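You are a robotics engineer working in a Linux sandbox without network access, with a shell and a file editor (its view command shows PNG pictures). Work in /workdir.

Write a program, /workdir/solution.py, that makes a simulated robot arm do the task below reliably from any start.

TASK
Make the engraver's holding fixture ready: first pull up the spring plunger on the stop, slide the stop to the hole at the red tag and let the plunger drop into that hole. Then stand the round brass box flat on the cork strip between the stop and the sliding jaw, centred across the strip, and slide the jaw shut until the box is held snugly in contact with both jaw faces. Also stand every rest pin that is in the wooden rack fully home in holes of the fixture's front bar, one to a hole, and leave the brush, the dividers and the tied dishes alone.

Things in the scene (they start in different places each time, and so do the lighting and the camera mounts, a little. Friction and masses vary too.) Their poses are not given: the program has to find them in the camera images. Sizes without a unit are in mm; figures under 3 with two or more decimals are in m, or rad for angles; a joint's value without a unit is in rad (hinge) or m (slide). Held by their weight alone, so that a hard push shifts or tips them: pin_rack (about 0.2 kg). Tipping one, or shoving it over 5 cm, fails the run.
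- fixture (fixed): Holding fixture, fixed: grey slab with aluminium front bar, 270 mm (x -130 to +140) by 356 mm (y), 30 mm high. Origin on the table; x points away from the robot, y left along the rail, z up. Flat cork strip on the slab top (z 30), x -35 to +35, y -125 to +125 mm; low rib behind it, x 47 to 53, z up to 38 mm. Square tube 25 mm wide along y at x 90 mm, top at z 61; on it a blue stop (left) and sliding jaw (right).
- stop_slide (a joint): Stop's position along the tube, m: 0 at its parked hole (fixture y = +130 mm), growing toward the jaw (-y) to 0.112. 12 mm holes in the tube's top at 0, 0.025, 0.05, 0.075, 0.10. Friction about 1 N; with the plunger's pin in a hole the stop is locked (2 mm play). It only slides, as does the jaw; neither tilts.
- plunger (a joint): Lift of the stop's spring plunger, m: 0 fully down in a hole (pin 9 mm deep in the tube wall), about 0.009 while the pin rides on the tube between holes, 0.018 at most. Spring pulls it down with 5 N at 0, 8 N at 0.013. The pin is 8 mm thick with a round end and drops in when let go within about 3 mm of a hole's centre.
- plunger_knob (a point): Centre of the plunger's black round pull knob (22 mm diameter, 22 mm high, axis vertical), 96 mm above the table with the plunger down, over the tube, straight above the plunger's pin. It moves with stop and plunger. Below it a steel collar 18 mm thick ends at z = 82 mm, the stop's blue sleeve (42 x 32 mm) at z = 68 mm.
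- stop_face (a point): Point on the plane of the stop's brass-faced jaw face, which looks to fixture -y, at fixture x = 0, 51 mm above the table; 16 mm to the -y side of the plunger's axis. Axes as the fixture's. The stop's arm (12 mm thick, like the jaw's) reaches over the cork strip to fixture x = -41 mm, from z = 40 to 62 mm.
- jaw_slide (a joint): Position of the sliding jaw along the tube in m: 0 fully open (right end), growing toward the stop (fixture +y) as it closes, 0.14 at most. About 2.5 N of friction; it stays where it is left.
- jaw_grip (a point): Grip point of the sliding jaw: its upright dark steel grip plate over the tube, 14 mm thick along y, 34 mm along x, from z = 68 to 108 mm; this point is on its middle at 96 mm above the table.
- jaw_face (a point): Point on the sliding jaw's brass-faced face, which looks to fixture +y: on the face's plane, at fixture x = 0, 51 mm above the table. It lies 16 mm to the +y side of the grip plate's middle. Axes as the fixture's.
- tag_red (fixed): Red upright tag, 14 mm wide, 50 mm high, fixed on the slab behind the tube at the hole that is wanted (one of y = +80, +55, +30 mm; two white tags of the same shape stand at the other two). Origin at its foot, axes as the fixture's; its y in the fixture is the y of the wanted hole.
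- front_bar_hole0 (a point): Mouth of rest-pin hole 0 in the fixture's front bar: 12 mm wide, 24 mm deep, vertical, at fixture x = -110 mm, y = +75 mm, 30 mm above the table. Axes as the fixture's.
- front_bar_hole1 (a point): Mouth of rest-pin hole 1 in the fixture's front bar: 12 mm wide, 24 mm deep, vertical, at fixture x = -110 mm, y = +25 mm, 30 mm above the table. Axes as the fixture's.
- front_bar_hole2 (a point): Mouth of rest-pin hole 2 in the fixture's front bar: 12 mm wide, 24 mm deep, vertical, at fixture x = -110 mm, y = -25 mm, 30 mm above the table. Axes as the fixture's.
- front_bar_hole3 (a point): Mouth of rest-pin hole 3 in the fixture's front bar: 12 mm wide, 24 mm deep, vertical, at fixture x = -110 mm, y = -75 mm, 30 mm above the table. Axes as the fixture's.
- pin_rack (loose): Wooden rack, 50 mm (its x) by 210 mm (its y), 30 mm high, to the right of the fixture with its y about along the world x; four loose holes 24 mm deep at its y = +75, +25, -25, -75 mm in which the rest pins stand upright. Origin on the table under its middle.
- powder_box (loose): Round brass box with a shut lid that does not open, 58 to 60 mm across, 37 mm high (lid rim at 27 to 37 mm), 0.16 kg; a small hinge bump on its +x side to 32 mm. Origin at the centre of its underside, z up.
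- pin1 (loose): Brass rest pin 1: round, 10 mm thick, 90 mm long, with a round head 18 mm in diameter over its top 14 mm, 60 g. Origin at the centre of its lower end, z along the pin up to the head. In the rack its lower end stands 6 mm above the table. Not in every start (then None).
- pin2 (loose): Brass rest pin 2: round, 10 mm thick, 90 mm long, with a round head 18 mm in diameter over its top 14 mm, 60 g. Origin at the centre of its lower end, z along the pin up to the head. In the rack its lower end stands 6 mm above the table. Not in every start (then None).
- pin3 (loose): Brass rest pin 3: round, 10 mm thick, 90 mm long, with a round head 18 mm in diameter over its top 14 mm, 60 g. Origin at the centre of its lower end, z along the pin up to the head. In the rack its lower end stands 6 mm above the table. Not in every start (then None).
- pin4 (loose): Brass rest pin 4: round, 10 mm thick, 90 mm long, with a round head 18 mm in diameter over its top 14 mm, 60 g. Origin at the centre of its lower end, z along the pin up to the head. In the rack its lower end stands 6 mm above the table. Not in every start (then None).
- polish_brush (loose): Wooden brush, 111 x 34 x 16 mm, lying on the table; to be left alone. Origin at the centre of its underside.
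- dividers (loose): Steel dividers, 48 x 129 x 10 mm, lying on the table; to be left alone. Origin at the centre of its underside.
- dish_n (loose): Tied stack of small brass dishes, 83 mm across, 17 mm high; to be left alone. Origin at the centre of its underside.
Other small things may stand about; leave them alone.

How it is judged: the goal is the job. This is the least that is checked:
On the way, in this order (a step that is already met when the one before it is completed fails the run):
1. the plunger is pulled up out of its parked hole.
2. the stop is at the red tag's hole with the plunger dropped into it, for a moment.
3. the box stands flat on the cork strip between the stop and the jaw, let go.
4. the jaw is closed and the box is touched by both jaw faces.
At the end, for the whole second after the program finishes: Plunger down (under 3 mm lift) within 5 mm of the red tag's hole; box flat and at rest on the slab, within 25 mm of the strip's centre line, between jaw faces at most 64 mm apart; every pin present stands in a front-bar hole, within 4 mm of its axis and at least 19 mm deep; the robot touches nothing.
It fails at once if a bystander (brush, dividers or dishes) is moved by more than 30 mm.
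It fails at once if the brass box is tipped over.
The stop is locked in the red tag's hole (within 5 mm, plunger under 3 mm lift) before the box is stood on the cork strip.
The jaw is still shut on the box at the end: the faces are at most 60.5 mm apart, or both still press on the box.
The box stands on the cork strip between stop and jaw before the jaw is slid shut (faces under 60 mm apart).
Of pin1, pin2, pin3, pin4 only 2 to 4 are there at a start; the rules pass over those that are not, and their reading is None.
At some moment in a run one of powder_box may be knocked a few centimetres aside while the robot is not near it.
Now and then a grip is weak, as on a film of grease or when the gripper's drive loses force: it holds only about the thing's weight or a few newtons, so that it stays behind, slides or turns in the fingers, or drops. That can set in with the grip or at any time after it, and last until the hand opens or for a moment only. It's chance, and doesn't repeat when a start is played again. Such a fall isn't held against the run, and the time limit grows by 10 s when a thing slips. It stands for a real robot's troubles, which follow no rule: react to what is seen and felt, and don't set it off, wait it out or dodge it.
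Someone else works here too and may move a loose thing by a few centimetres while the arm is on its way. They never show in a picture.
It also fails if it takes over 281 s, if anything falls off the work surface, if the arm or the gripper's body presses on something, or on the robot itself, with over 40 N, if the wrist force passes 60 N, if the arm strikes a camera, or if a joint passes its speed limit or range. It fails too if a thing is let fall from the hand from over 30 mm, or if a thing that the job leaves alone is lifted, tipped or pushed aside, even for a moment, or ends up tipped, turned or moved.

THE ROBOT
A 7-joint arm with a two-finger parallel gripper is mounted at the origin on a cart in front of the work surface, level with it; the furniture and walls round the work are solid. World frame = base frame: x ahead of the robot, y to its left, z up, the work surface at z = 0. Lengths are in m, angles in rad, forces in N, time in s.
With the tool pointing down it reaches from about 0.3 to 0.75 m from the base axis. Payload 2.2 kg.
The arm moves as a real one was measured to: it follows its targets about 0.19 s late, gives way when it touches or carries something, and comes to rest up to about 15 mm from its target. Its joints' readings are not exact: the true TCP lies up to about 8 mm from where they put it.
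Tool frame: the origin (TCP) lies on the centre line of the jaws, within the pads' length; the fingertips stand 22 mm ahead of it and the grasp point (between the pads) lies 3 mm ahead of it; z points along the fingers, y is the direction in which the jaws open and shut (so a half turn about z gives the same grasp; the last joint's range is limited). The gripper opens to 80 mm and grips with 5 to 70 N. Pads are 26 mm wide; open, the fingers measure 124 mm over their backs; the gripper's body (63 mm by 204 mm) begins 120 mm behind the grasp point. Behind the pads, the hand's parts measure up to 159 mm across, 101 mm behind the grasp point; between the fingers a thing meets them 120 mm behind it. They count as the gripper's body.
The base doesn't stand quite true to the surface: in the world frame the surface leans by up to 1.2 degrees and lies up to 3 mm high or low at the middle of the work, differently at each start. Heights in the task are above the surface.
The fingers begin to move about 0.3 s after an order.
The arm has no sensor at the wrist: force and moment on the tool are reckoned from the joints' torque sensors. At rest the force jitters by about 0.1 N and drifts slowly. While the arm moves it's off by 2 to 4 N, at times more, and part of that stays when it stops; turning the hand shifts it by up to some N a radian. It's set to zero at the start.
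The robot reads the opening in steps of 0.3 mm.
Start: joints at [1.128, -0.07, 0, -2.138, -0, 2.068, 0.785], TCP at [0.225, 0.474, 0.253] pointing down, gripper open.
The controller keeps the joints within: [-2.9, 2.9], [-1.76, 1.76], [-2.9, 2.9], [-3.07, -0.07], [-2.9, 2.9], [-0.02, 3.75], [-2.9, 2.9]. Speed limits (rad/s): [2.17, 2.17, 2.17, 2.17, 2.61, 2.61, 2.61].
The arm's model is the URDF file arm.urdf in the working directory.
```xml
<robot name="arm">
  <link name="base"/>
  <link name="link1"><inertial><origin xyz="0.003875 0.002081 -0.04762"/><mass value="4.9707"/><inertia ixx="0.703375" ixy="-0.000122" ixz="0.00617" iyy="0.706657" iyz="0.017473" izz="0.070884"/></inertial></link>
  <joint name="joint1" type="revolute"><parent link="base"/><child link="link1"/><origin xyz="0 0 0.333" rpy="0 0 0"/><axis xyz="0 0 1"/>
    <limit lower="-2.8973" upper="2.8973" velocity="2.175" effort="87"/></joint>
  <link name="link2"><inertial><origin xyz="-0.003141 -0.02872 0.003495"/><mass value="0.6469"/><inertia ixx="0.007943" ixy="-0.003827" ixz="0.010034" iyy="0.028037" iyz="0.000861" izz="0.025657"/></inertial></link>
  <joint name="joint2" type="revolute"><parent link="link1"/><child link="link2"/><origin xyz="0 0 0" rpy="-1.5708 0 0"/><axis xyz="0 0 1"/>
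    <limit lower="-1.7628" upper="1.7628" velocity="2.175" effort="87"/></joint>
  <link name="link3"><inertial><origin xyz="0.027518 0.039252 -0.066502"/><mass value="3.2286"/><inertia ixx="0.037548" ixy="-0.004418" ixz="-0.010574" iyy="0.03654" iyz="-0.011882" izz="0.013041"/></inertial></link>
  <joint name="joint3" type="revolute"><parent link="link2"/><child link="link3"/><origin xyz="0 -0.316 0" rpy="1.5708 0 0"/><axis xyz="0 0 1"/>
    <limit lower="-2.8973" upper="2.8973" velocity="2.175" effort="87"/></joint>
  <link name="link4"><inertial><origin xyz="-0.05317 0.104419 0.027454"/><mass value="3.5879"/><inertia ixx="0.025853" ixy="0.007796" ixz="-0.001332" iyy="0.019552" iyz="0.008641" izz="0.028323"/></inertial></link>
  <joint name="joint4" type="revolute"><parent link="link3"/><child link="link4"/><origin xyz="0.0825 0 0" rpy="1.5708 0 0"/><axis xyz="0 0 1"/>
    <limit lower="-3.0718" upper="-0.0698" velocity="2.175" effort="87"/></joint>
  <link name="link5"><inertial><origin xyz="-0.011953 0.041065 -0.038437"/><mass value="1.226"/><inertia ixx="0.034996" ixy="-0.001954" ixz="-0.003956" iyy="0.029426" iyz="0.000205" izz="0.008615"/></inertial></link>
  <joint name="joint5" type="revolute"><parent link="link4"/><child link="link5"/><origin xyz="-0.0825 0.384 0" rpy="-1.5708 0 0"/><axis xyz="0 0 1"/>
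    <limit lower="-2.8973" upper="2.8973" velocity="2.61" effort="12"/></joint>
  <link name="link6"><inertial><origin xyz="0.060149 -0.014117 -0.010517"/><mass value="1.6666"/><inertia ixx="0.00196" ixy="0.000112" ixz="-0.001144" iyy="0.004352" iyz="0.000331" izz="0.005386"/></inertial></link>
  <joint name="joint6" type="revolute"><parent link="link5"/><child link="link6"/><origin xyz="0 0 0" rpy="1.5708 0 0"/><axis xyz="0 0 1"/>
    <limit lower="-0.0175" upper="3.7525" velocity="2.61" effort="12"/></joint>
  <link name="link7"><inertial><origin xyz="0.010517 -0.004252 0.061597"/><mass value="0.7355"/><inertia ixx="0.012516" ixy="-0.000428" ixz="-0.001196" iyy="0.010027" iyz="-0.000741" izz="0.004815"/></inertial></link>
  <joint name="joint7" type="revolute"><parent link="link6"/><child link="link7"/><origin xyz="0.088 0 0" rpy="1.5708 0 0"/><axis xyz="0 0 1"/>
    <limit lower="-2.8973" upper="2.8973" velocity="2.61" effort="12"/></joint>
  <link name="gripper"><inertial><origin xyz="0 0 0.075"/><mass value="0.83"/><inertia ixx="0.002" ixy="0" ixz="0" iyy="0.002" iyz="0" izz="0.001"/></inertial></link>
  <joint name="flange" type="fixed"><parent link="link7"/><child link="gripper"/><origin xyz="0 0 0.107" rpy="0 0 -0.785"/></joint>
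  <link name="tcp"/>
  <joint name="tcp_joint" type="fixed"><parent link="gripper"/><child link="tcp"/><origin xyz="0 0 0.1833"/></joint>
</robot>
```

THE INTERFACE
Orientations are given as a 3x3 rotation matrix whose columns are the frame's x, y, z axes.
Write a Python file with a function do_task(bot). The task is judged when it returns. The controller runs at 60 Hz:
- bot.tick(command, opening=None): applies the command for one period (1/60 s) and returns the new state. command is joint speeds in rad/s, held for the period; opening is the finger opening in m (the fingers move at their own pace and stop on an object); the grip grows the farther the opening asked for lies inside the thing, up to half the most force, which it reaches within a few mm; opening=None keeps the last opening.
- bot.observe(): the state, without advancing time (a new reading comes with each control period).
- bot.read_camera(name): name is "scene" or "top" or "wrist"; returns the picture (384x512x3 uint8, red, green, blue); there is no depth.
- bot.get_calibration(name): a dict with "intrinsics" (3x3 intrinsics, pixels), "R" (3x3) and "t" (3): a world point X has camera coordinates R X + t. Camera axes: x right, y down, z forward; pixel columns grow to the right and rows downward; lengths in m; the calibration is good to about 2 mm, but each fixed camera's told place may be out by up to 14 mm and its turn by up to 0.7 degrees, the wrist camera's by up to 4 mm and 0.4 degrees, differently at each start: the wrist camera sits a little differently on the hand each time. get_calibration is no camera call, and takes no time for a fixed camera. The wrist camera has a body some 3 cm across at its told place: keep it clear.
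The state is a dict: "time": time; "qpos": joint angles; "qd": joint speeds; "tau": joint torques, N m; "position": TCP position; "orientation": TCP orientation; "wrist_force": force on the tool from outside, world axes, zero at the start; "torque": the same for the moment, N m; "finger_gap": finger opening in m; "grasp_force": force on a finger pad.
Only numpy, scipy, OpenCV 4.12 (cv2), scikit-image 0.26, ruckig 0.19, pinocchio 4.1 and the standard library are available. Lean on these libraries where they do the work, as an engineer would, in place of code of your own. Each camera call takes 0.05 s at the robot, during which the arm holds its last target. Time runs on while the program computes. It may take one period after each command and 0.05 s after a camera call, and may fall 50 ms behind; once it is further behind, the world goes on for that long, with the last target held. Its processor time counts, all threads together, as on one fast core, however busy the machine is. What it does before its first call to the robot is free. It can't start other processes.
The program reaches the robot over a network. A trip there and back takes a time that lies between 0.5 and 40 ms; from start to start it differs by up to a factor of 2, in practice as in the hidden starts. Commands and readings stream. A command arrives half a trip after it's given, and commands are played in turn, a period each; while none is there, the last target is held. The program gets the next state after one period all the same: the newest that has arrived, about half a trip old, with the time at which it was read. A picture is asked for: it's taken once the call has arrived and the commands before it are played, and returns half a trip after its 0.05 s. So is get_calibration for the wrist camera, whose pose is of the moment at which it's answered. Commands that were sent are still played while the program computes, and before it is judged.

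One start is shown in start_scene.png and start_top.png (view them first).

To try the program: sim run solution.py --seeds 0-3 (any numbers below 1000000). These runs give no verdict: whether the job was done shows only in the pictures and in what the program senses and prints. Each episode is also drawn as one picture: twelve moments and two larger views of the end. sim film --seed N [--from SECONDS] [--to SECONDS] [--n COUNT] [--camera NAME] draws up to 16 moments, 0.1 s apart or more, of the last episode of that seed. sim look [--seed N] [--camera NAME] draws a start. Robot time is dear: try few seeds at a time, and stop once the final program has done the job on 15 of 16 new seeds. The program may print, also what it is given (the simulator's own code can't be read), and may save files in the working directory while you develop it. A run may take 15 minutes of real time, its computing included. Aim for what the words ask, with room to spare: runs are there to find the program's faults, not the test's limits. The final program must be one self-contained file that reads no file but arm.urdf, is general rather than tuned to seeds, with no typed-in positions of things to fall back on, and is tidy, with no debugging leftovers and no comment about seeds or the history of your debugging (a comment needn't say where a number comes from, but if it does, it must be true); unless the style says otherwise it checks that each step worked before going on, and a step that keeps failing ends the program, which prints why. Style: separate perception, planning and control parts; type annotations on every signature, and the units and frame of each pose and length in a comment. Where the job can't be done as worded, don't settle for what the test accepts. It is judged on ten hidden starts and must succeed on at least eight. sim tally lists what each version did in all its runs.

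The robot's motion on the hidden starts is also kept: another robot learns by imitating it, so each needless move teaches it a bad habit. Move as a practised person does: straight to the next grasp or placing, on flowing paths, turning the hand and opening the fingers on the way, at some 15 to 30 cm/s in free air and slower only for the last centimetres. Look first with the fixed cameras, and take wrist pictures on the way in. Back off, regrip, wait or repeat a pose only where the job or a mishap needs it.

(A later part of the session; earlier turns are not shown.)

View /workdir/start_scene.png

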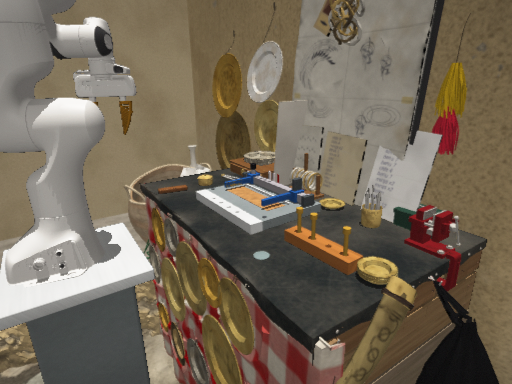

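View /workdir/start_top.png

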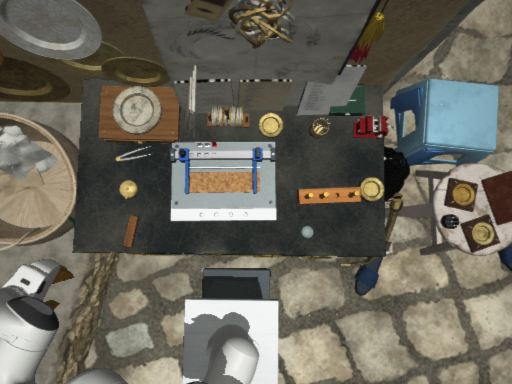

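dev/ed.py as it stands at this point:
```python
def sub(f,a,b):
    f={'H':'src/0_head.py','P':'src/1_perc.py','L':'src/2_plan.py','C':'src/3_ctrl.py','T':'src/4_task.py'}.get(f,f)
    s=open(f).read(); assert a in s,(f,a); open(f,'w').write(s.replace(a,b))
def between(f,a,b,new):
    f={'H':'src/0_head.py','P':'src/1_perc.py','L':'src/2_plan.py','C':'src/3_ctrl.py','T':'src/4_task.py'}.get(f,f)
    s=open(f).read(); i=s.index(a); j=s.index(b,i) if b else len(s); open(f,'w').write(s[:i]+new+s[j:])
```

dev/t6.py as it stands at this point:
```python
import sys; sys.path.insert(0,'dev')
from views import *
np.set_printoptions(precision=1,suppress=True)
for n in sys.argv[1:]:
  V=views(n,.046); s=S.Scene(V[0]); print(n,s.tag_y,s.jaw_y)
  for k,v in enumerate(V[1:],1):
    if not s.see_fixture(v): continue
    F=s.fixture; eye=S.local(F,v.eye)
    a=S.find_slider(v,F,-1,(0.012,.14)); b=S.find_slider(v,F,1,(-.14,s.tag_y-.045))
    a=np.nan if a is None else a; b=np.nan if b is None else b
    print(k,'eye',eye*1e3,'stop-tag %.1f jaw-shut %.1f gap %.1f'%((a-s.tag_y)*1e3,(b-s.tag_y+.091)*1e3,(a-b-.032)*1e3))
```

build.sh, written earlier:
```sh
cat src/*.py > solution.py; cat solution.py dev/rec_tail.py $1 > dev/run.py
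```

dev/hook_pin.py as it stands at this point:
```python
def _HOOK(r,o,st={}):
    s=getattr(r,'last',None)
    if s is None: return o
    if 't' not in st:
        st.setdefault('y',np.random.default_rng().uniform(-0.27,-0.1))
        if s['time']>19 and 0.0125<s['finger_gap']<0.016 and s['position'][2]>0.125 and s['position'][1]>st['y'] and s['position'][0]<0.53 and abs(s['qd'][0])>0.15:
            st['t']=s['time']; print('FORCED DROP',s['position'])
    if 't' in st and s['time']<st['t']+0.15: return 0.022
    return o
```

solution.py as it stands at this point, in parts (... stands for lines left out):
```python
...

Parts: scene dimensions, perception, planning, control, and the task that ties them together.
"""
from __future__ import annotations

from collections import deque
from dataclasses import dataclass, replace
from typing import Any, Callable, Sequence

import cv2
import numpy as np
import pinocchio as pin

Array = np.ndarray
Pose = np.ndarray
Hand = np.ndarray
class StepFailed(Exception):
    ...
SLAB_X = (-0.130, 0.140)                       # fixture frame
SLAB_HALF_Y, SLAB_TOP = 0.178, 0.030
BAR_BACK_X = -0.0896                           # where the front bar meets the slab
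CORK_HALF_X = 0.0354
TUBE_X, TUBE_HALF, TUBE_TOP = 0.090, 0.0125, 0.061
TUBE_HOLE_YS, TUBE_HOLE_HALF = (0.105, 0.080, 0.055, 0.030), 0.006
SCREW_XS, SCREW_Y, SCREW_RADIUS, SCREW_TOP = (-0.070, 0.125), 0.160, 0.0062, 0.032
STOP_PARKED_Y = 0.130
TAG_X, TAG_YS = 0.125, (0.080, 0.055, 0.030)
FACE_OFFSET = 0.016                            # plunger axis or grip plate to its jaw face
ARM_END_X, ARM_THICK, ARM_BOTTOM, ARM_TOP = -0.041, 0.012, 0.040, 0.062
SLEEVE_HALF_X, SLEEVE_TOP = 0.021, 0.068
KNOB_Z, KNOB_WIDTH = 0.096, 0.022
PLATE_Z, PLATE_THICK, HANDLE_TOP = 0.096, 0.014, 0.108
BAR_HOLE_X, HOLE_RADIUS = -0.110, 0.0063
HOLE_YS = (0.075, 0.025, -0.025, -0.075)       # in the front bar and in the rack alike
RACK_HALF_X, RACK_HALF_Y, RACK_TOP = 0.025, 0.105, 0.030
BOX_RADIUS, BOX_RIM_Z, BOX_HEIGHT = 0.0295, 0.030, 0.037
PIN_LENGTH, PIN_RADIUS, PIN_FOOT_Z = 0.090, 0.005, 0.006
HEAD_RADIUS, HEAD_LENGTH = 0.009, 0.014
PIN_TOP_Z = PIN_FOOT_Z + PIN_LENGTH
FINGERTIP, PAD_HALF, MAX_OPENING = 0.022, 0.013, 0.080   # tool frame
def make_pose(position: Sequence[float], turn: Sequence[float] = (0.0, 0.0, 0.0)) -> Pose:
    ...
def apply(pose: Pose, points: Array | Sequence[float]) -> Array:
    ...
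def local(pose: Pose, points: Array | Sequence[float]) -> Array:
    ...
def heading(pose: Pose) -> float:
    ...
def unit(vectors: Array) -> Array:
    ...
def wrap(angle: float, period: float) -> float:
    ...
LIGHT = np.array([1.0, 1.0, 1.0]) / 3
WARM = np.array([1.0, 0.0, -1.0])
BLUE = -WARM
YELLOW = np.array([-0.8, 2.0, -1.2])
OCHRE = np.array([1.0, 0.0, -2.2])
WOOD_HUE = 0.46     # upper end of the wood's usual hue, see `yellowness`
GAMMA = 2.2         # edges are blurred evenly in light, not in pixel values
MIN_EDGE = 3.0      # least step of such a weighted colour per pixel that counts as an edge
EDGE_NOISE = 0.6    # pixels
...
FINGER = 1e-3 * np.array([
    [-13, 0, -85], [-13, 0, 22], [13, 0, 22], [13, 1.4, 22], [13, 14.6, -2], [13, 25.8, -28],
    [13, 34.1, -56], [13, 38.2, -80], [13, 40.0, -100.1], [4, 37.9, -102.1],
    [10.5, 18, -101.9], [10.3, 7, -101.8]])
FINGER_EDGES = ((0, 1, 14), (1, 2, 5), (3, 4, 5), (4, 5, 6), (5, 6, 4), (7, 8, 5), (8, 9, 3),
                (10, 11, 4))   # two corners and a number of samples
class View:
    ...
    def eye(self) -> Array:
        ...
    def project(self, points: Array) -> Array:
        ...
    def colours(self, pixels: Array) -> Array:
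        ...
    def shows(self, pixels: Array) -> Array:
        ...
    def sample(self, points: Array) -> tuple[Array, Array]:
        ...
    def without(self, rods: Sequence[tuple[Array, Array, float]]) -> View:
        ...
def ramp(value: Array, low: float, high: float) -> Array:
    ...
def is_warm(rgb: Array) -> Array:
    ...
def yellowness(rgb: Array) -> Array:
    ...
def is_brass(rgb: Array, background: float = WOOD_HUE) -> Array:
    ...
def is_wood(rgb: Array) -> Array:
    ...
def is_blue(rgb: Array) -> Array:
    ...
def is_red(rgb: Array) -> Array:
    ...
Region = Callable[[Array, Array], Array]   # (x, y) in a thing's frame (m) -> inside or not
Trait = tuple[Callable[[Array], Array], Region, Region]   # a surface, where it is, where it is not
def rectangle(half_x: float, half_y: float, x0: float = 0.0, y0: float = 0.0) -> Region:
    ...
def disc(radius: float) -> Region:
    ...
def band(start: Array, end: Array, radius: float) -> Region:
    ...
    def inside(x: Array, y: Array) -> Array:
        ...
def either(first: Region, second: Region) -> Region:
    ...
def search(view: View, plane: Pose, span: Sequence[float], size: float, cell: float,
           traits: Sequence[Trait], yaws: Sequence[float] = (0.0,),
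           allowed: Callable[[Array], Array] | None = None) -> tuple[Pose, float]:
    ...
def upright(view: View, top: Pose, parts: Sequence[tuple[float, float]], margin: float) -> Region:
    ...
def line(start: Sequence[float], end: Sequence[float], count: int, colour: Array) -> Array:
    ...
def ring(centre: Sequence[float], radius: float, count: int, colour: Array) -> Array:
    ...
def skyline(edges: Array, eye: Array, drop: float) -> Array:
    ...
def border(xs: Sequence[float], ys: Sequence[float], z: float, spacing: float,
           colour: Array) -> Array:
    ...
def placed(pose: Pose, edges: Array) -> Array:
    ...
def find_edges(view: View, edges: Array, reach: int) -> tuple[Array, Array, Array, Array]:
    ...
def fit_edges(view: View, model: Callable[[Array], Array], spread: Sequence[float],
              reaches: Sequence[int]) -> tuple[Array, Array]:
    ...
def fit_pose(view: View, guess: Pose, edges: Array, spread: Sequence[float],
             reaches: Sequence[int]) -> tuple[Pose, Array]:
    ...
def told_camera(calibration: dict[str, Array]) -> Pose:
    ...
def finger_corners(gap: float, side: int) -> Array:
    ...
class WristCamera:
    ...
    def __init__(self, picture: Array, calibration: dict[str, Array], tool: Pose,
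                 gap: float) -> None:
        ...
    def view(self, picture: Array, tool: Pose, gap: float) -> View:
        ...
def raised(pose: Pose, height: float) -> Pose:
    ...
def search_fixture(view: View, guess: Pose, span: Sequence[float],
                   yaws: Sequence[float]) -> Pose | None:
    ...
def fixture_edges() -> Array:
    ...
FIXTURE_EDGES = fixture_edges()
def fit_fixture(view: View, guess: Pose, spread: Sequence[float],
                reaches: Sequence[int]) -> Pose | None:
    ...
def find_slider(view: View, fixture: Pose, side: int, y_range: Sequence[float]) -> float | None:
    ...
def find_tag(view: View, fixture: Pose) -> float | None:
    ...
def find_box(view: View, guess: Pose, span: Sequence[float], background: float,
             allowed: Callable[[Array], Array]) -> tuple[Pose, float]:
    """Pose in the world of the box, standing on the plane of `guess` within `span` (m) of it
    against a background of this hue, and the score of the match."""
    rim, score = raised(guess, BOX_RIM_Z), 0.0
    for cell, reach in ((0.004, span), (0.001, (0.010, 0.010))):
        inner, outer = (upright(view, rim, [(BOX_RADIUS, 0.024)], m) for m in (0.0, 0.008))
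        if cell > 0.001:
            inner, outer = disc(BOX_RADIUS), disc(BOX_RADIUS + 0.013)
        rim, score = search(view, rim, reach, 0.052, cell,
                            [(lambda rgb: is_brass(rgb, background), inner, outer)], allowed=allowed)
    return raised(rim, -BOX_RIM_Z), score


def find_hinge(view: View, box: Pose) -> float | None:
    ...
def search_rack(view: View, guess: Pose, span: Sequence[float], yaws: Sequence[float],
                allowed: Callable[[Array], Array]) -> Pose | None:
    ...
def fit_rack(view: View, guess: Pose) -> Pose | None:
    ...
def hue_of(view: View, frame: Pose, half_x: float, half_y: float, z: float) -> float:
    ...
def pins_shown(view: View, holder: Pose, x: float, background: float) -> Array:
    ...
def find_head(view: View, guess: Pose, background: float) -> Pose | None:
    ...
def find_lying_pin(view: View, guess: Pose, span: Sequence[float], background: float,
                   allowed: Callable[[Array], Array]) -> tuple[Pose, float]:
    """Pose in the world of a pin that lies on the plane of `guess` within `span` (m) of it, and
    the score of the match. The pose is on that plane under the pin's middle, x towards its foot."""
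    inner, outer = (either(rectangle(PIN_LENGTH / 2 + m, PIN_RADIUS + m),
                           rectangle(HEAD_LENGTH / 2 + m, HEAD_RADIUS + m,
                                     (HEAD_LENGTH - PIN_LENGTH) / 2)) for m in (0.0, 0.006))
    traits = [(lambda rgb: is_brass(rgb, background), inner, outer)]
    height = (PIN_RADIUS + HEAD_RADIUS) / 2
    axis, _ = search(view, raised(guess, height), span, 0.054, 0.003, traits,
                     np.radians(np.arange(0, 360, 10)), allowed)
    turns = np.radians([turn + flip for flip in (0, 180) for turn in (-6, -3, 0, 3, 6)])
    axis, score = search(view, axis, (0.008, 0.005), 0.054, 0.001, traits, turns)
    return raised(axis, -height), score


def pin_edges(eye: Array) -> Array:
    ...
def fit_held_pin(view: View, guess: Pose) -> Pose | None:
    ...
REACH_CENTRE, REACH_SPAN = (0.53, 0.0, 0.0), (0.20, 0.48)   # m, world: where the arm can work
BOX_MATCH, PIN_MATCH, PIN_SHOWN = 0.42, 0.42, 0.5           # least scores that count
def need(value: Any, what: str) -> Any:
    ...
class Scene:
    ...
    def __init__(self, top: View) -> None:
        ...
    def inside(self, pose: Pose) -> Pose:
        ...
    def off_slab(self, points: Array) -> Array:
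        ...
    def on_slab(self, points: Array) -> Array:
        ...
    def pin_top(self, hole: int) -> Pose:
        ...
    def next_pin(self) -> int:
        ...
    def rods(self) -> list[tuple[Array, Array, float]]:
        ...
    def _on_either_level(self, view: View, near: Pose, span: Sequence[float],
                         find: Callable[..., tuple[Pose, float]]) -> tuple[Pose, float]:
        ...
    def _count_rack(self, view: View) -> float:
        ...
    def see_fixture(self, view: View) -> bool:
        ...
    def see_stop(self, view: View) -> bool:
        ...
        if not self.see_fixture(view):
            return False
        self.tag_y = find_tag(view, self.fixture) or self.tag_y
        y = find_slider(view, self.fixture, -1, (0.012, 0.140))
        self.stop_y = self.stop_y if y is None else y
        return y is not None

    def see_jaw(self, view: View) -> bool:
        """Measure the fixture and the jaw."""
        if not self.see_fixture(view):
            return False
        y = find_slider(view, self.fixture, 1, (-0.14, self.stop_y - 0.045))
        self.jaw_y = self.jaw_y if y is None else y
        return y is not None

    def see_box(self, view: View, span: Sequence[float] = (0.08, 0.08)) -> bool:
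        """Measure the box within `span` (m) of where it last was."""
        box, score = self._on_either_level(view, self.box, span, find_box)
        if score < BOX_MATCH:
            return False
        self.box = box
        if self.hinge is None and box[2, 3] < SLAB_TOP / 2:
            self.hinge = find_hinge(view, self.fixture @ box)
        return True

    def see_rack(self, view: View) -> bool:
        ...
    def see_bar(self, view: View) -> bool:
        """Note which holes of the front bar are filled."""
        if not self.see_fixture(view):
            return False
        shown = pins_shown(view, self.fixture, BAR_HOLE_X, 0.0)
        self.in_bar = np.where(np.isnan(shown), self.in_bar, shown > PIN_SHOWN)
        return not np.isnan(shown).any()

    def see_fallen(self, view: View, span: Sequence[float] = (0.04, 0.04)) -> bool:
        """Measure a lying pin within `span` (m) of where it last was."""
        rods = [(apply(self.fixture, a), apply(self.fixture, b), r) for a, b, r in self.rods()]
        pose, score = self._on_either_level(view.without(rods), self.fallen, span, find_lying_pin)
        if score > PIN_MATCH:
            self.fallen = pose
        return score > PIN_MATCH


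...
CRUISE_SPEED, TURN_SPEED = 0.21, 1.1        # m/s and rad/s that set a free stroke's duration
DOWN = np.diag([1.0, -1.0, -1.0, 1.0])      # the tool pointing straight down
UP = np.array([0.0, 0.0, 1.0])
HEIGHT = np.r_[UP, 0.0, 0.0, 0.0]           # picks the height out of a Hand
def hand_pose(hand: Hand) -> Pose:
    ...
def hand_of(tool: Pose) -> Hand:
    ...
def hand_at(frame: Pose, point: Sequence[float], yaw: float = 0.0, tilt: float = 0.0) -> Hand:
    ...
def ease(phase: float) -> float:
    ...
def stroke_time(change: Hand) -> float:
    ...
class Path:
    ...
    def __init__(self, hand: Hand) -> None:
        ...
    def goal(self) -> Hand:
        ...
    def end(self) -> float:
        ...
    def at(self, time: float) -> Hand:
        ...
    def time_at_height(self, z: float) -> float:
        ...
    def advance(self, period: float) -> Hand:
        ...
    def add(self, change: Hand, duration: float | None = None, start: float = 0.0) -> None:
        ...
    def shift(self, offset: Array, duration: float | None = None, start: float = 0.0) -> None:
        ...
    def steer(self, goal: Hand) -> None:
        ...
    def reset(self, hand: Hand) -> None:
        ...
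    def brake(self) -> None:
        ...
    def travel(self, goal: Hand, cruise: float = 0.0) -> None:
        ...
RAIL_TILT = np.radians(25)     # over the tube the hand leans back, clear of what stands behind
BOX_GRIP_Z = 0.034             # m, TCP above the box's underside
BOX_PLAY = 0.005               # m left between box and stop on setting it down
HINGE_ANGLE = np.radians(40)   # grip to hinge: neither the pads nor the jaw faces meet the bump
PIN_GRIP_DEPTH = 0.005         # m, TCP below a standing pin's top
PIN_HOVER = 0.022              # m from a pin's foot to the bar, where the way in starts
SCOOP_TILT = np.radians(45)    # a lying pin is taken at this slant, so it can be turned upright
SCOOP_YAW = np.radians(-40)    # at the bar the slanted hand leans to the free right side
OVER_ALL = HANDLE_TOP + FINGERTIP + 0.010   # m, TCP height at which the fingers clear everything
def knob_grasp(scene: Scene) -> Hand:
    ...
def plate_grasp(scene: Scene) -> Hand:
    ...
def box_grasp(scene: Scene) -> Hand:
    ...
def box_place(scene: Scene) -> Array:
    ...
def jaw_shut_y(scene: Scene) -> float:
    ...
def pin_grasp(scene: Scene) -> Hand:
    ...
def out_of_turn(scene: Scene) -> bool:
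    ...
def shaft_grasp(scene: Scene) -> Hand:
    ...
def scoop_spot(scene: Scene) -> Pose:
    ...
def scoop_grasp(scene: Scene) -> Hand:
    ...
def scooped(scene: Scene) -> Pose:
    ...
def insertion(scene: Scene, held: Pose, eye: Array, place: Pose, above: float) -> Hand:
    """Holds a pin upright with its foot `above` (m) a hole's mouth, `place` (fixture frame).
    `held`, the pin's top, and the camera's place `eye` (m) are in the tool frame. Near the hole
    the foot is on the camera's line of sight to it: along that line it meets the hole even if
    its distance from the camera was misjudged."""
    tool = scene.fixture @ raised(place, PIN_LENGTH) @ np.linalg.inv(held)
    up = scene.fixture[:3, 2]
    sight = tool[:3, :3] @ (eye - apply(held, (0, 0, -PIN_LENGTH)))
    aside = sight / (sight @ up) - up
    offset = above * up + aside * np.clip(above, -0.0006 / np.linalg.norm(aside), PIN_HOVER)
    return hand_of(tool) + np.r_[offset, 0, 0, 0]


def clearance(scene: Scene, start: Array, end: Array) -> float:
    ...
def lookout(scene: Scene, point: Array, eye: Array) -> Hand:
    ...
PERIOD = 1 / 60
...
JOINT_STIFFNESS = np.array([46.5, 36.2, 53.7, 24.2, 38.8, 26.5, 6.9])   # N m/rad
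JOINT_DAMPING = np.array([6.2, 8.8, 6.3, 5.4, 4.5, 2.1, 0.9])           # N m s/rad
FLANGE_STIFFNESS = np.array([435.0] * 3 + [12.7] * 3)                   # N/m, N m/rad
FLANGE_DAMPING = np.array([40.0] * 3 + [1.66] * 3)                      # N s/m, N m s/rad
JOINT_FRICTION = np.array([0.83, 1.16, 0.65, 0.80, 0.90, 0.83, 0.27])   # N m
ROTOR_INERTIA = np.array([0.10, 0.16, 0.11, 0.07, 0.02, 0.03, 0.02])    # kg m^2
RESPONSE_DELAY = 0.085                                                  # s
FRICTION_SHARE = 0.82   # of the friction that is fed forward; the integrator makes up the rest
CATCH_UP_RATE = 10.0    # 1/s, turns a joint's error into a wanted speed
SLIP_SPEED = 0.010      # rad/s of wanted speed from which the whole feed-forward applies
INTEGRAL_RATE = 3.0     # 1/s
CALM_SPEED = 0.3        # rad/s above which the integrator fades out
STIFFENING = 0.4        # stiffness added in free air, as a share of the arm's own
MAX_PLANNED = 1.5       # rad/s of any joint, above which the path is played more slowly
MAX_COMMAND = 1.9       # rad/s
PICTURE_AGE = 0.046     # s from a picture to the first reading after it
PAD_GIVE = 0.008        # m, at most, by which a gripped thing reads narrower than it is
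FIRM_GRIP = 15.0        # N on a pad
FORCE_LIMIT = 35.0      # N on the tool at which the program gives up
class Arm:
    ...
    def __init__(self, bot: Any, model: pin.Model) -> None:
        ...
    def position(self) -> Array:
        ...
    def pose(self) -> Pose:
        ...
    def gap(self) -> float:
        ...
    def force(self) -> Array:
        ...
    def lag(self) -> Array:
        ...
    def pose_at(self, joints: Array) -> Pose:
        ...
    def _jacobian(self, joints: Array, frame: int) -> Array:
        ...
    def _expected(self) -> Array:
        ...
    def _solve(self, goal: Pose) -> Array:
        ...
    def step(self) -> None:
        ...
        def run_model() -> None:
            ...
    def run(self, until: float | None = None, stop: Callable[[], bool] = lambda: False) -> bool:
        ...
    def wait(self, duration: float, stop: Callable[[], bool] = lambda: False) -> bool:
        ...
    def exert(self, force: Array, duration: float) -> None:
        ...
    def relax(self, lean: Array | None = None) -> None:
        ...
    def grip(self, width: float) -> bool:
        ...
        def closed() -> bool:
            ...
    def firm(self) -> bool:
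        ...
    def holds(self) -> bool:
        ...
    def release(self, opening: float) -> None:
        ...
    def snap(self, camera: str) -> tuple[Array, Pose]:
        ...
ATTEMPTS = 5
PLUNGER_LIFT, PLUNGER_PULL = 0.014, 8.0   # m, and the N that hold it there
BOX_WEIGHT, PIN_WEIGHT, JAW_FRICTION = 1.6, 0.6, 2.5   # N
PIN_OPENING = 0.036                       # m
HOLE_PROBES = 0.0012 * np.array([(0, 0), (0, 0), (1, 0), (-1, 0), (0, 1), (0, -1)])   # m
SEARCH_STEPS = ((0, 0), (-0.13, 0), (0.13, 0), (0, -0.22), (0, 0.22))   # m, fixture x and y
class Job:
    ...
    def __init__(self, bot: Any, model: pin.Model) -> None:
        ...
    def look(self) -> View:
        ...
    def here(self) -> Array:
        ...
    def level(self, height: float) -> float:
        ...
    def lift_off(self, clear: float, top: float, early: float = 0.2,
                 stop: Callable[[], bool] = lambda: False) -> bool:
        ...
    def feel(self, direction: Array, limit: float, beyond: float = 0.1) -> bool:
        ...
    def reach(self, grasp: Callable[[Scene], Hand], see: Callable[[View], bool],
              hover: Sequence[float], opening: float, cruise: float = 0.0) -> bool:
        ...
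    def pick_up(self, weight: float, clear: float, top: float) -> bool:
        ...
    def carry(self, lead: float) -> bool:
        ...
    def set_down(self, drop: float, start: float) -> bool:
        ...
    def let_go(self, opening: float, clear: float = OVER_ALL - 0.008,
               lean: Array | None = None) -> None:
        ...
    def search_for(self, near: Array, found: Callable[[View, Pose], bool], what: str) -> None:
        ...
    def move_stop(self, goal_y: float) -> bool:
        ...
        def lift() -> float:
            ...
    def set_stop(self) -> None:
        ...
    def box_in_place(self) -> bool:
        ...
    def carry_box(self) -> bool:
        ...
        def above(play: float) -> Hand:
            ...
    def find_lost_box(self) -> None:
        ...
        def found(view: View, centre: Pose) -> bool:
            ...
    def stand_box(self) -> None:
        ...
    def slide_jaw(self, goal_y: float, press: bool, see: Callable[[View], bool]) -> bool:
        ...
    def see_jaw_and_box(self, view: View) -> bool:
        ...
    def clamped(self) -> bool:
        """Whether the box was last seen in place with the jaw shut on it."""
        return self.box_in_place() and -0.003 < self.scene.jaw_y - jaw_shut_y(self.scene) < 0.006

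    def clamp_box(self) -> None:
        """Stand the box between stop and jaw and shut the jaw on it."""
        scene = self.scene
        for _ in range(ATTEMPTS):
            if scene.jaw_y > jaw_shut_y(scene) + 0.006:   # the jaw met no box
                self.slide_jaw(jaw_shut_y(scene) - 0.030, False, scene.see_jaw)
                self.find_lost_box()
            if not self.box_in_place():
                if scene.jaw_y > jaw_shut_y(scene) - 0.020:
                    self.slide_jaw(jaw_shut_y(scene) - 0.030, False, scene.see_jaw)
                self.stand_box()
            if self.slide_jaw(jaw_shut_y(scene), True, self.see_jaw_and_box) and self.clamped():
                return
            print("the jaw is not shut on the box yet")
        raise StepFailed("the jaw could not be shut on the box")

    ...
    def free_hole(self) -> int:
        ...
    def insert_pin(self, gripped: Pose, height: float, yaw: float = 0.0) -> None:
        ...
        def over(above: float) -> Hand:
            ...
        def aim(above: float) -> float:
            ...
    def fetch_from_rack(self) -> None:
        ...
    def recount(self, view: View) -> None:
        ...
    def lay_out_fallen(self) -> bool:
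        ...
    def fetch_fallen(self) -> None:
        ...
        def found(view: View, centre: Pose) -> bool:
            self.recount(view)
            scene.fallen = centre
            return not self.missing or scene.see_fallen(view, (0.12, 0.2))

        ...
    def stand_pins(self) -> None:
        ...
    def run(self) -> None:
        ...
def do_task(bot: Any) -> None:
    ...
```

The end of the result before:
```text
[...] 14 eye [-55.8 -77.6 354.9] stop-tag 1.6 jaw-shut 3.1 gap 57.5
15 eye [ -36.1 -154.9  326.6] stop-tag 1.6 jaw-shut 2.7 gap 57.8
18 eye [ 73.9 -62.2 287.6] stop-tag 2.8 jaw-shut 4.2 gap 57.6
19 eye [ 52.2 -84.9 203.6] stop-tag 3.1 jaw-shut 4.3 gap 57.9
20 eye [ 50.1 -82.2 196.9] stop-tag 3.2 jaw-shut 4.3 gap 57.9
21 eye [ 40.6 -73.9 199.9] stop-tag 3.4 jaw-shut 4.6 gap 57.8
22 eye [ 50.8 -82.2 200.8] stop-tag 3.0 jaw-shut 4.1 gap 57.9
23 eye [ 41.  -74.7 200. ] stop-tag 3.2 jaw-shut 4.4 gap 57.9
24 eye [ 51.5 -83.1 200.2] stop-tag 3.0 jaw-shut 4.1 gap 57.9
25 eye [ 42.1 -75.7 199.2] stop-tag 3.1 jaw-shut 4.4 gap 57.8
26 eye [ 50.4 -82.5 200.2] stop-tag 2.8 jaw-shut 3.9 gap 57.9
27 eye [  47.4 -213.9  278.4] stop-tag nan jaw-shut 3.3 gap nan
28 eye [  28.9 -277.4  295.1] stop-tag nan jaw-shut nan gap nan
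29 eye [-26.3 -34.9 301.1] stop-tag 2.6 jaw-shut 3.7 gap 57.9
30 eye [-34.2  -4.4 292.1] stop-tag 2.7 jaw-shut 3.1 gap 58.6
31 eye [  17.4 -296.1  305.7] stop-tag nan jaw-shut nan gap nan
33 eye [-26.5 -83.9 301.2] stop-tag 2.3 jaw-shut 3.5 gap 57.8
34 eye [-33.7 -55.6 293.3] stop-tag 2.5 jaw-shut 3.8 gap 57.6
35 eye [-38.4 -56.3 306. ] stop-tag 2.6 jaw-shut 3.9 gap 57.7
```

```bash
cd /workdir && PYTHONPATH=dev:$PYTHONPATH python - <<'E'
from ed import *
between('P','    def see_jaw(self','    def see_box(self','''    def see_jaw(self, view: View) -> bool:
        """Measure the fixture, the jaw and, if it shows, where in its play the locked stop is."""
        if not self.see_fixture(view):
            return False
        y = find_slider(view, self.fixture, -1, (self.tag_y - 0.012, self.tag_y + 0.012))
        self.stop_y = self.stop_y if y is None else y
        y = find_slider(view, self.fixture, 1, (-0.14, self.stop_y - 0.045))
        self.jaw_y = self.jaw_y if y is None else y
        return y is not None

''')
sub('T','-0.003 < self.scene.jaw_y - jaw_shut_y(self.scene) < 0.006','-0.001 < self.scene.jaw_y - jaw_shut_y(self.scene) < 0.009')
sub('T','jaw_shut_y(scene) + 0.006:','jaw_shut_y(scene) + 0.009:')
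sub('L','aside * np.clip(above, -0.0006 / np.linalg.norm(aside), PIN_HOVER)','aside * min(above, PIN_HOVER)')
sub('P','''                   allowed: Callable[[Array], Array]) -> tuple[Pose, float]:
    """Pose in the world of a pin that lies on the plane of `guess` within `span` (m) of it, and
    the score of the match. The pose is on that plane under the pin's middle, x towards its foot."""''','''                   allowed: Callable[[Array], Array], yaws: Sequence[float]) -> tuple[Pose, float]:
    """Pose in the world of a pin that lies on the plane of `guess` within `span` (m) of it at
    about one of `yaws` (rad), and the score of the match. The pose is on that plane under the
    pin's middle, with x towards its foot."""''')
sub('P','''0.054, 0.003, traits,
                     np.radians(np.arange(0, 360, 10)), allowed)''','''0.054, 0.003, traits, yaws, allowed)''')
between('P','    def see_fallen(',None,'''    def see_fallen(self, view: View, span: Sequence[float] = (0.04, 0.04), turn: float = 0.7) -> bool:
        """Measure a lying pin within `span` (m) and `turn` (rad) of how it last lay."""
        rods = [(apply(self.fixture, a), apply(self.fixture, b), r) for a, b, r in self.rods()]
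        find = partial(find_lying_pin, yaws=heading(self.fallen) + np.arange(-turn, turn, 0.175))
        pose, score = self._on_either_level(view.without(rods), self.fallen, span, find)
        if score > PIN_MATCH:
            self.fallen = pose
        return score > PIN_MATCH


''')
sub('T','scene.see_fallen(view, (0.12, 0.2))','scene.see_fallen(view, (0.12, 0.2), np.pi)')
sub('H','from typing import','from functools import partial\nfrom typing import')
E
cat > dev/hook_box.py <<'E'
def _HOOK(r,o,st={}):
    s=getattr(r,'last',None)
    if s is None: return o
    if 't' not in st:
        if 0.05<s['finger_gap']<0.058 and s['grasp_force']>15:
            st.setdefault('g',s['time']); st.setdefault('d',np.random.default_rng().uniform(0.7,1.5))
            if s['time']>st['g']+st['d']: st['t']=s['time']; print('FORCED DROP',s['position'])
    if 't' in st and s['time']<st['t']+0.15: return 0.064
    return o
E
sh dev/build.sh dev/hook_box.py; sim run dev/run.py --seeds 30
```

```text
seed 30: ran (57.77 s, 0.19 s of it while the program computed)
  peaks (forces smoothed over 0.04 s; joint_speed as a share of its limit): {'wrist_N': 13.4, 'joint_speed': 0.53}
  printed:
    LOG r23134546
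    [11.3] FORCED DROP [0.5449 0.1375 0.112 ]
    [12.3] the thing has slipped out of the hand
    [13.3] the box is not on the cork yet
    [22.7] the jaw is not shut on the box yet
    [31.1] the jaw is not shut on the box yet
    [39.5] the jaw is not shut on the box yet
    [47.9] the jaw is not shut on the box yet
    [56.3] the jaw is not shut on the box yet
    [56.3] gave up: the jaw could not be shut on the box
seed 30 drawn, picture: /workdir/pics/film_10_30.png
1 run
```

View /workdir/pics/film_10_30.png

```bash
cd /workdir && python dev/t6.py r23134546; python dev/replay.py r23134546 10 24 | tail -60
```

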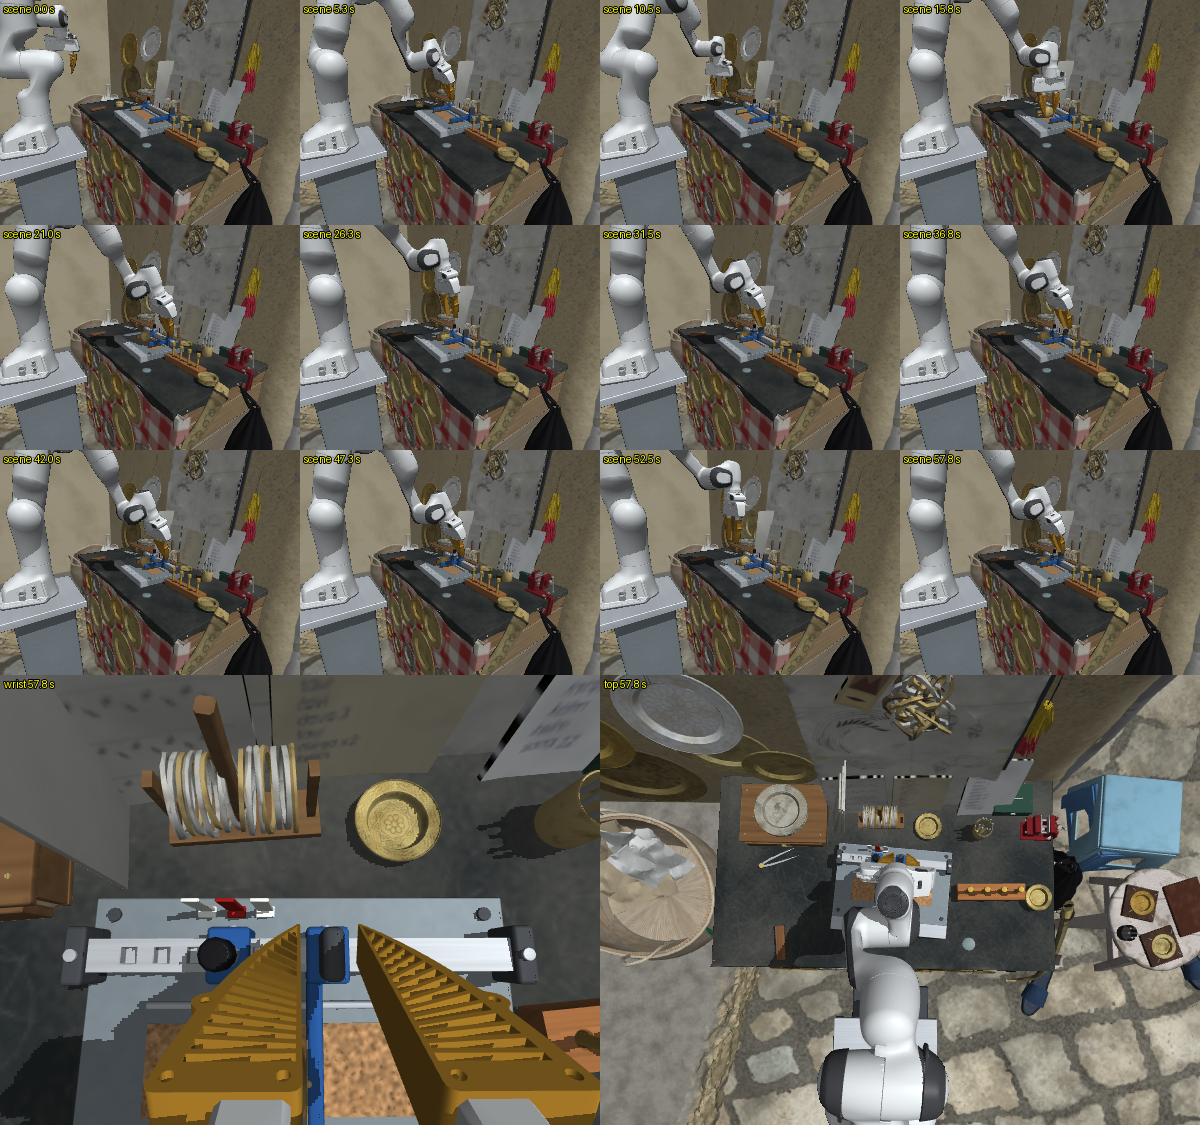

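```text
r23134546 0.055 -0.12553372878940547
1 eye [ 30.7 176.7 407.1] stop-tag 74.3 jaw-shut -89.9 gap 223.2
2 eye [ 74.5 146.3 344.5] stop-tag 74.0 jaw-shut nan gap nan
3 eye [ 91.6  70.  285.5] stop-tag -3.1 jaw-shut nan gap nan
4 eye [ 46.6 284.9 319.8] stop-tag nan jaw-shut nan gap nan
6 eye [-13.7 119.3 276.8] stop-tag nan jaw-shut -90.5 gap nan
7 eye [-17.   83.5 324.6] stop-tag -0.8 jaw-shut -90.4 gap 148.6
8 eye [-17.1  83.5 324.8] stop-tag -0.8 jaw-shut -90.4 gap 148.6
9 eye [-17.3  80.4 322.3] stop-tag -0.9 jaw-shut -90.5 gap 148.6
10 eye [-18.3  53.5 269.3] stop-tag -0.9 jaw-shut -90.6 gap 148.7
11 eye [ 69.5 -33.3 327.5] stop-tag -0.4 jaw-shut -91.0 gap 149.5
12 eye [ 86.1 -96.1 326.6] stop-tag -1.7 jaw-shut -91.1 gap 148.4
13 eye [ 91.9  -2.  287.3] stop-tag nan jaw-shut 13.4 gap nan
14 eye [ 92.1  -1.5 289. ] stop-tag nan jaw-shut 13.6 gap nan
15 eye [ 92.5   0.1 305.2] stop-tag nan jaw-shut 14.0 gap nan
16 eye [ 86.4 -47.5 288.3] stop-tag -1.3 jaw-shut -32.1 gap 89.7
17 eye [ -5.   43.2 365.2] stop-tag -0.7 jaw-shut -30.9 gap 89.2
18 eye [ 27.3  11.4 374.3] stop-tag -0.6 jaw-shut -31.4 gap 89.8
19 eye [ 79.4 -37.1 345.4] stop-tag -0.8 jaw-shut -31.9 gap 90.1
20 eye [ 92.5  -2.  286.1] stop-tag nan jaw-shut 13.5 gap nan
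21 eye [ 92.   -1.7 288.5] stop-tag nan jaw-shut 13.4 gap nan
22 eye [ 91.9   0.1 304.6] stop-tag nan jaw-shut 13.9 gap nan
23 eye [ 86.2 -46.6 289. ] stop-tag -1.3 jaw-shut -31.1 gap 88.8
24 eye [ -4.1  40.4 365.2] stop-tag -0.7 jaw-shut -29.8 gap 88.1
25 eye [ 25.9  10.6 373.7] stop-tag -0.8 jaw-shut -30.3 gap 88.5
26 eye [ 78.5 -35.1 345.9] stop-tag -0.4 jaw-shut -30.4 gap 89.0
27 eye [ 92.4  -2.4 286.3] stop-tag nan jaw-shut 13.4 gap nan
28 eye [ 92.   -2.  288.6] stop-tag nan jaw-shut 13.4 gap nan
29 eye [ 91.8  -0.2 304.8] stop-tag nan jaw-shut 13.9 gap nan
30 eye [ 86.1 -45.7 288.8] stop-tag -1.3 jaw-shut -30.5 gap 88.3
31 eye [ -4.1  41.4 365.6] stop-tag -0.6 jaw-shut -29.3 gap 87.7
32 eye [ 27.9   9.6 374. ] stop-tag -0.7 jaw-shut -30.0 gap 88.2
33 eye [ 81.2 -37.1 344.1] stop-tag -0.7 jaw-shut -30.4 gap 88.6
34 eye [ 91.9  -1.7 286.2] stop-tag nan jaw-shut 13.8 gap nan
35 eye [ 91.8  -1.1 288.4] stop-tag nan jaw-shut 13.7 gap nan
36 eye [ 91.1   0.1 304.6] stop-tag nan jaw-shut 14.1 gap nan
37 eye [ 86.  -46.  288.9] stop-tag -1.3 jaw-shut -30.7 gap 88.4
38 eye [ -4.   41.2 365.5] stop-tag -0.7 jaw-shut -29.5 gap 87.8
39 eye [ 28.2  10.  373.9] stop-tag -0.6 jaw-shut -30.0 gap 88.4
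40 eye [ 80.7 -36.8 344.3] stop-tag -0.7 jaw-shut -30.5 gap 88.8
41 eye [ 92.2  -1.8 286.3] stop-tag nan jaw-shut 13.7 gap nan
      fit_fixture [544.7, -13.7, 2.0, -0.83, -0.65, -3.59] 80/128 4ms
      find_slider 0.05371135811815727 13/13 3ms
      find_slider -0.06656713086392374 15/21 3ms
#30 t=43.78 speed 0.002
      fit_fixture [547.3, -19.5, 2.0, -1.08, -0.67, -3.97] 218/260 6ms
      hue_of 0.5191467079623036 0ms
      find_box ([698.9, 186.1, -0.3, -1.08, -0.67, -3.97], 0.09) 10ms
      find_box ([548.1, -3.3, 31.7, -1.08, -0.67, -3.97], 0.7) 10ms
#31 t=44.48 speed 0.272
      fit_fixture [550.9, -20.5, 0.4, -1.19, -0.99, -3.89] 155/251 6ms
      find_slider 0.054306854434773885 27/27 3ms
      find_slider -0.06593936288701766 25/25 3ms
      hue_of 0.5160958947511088 0ms
      find_box ([550.7, -1.1, 30.0, -1.19, -0.99, -3.89], 0.75) 9ms
#32 t=44.93 speed 0.184
      fit_fixture [548.6, -17.1, -1.7, -1.17, -1.46, -3.69] 103/179 5ms
      find_slider 0.05425295827020954 10/11 3ms
      find_slider -0.06638274844980578 27/27 3ms
      hue_of 0.5138009391406664 0ms
      find_box ([597.9, -33.1, 29.8, -1.17, -1.46, -3.69], 0.13) 10ms
#33 t=47.94 speed 0.066
      fit_fixture [545.3, -12.5, 0.7, -1.26, -1.37, -3.56] 78/118 5ms
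      find_slider None 0ms
      find_slider -0.022234990676251756 15/20 3ms
the jaw is not shut on the box yet
#34 t=47.99 speed 0.093
      fit_fixture [545.3, -12.5, 1.1, -1.27, -1.34, -3.62] 83/121 4ms
      find_slider None 0ms
      find_slider -0.022325107054023935 15/20 3ms
#35 t=48.17 speed 0.079
      fit_fixture [545.0, -13.2, 1.4, -1.23, -1.24, -3.58] 81/119 4ms
      find_slider None 0ms
      find_slider -0.02192041531224874 21/21 3ms
#36 t=50.77 speed 0.062
      fit_fixture [544.7, -13.7, 2.0, -0.89, -0.64, -3.57] 80/128 4ms
      find_slider 0.05371393877736187 13/13 3ms
      find_slider -0.06670220351625371 16/21 3ms
#37 t=52.17 speed 0.003
      fit_fixture [547.3, -19.4, 2.0, -1.15, -0.67, -3.94] 218/260 6ms
      hue_of 0.5186170205965392 0ms
      find_box ([698.9, 186.3, -0.5, -1.15, -0.67, -3.94], 0.09) 10ms
      find_box ([548.2, -2.2, 31.7, -1.15, -0.67, -3.94], 0.69) 11ms
#38 t=52.88 speed 0.271
      fit_fixture [551.0, -20.5, 0.5, -1.19, -1.02, -3.87] 154/251 6ms
      find_slider 0.054407259125855555 27/27 3ms
      find_slider -0.06597709018119291 25/25 3ms
      hue_of 0.515740990198426 0ms
      find_box ([550.8, -1.2, 30.1, -1.19, -1.02, -3.87], 0.75) 9ms
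#39 t=53.33 speed 0.182
      fit_fixture [548.7, -17.1, -1.8, -1.15, -1.41, -3.71] 104/179 5ms
      find_slider 0.05432718844573851 10/11 3ms
      find_slider -0.06647494902796336 27/27 3ms
      hue_of 0.5142169647264228 0ms
      find_box ([598.1, -33.1, 29.8, -1.15, -1.41, -3.71], 0.13) 9ms
#40 t=56.33 speed 0.065
      fit_fixture [545.3, -12.5, 0.6, -1.27, -1.32, -3.59] 80/118 4ms
      find_slider None 0ms
      find_slider -0.02234904532792524 14/20 3ms
the jaw is not shut on the box yet
gave up: the jaw could not be shut on the box
```

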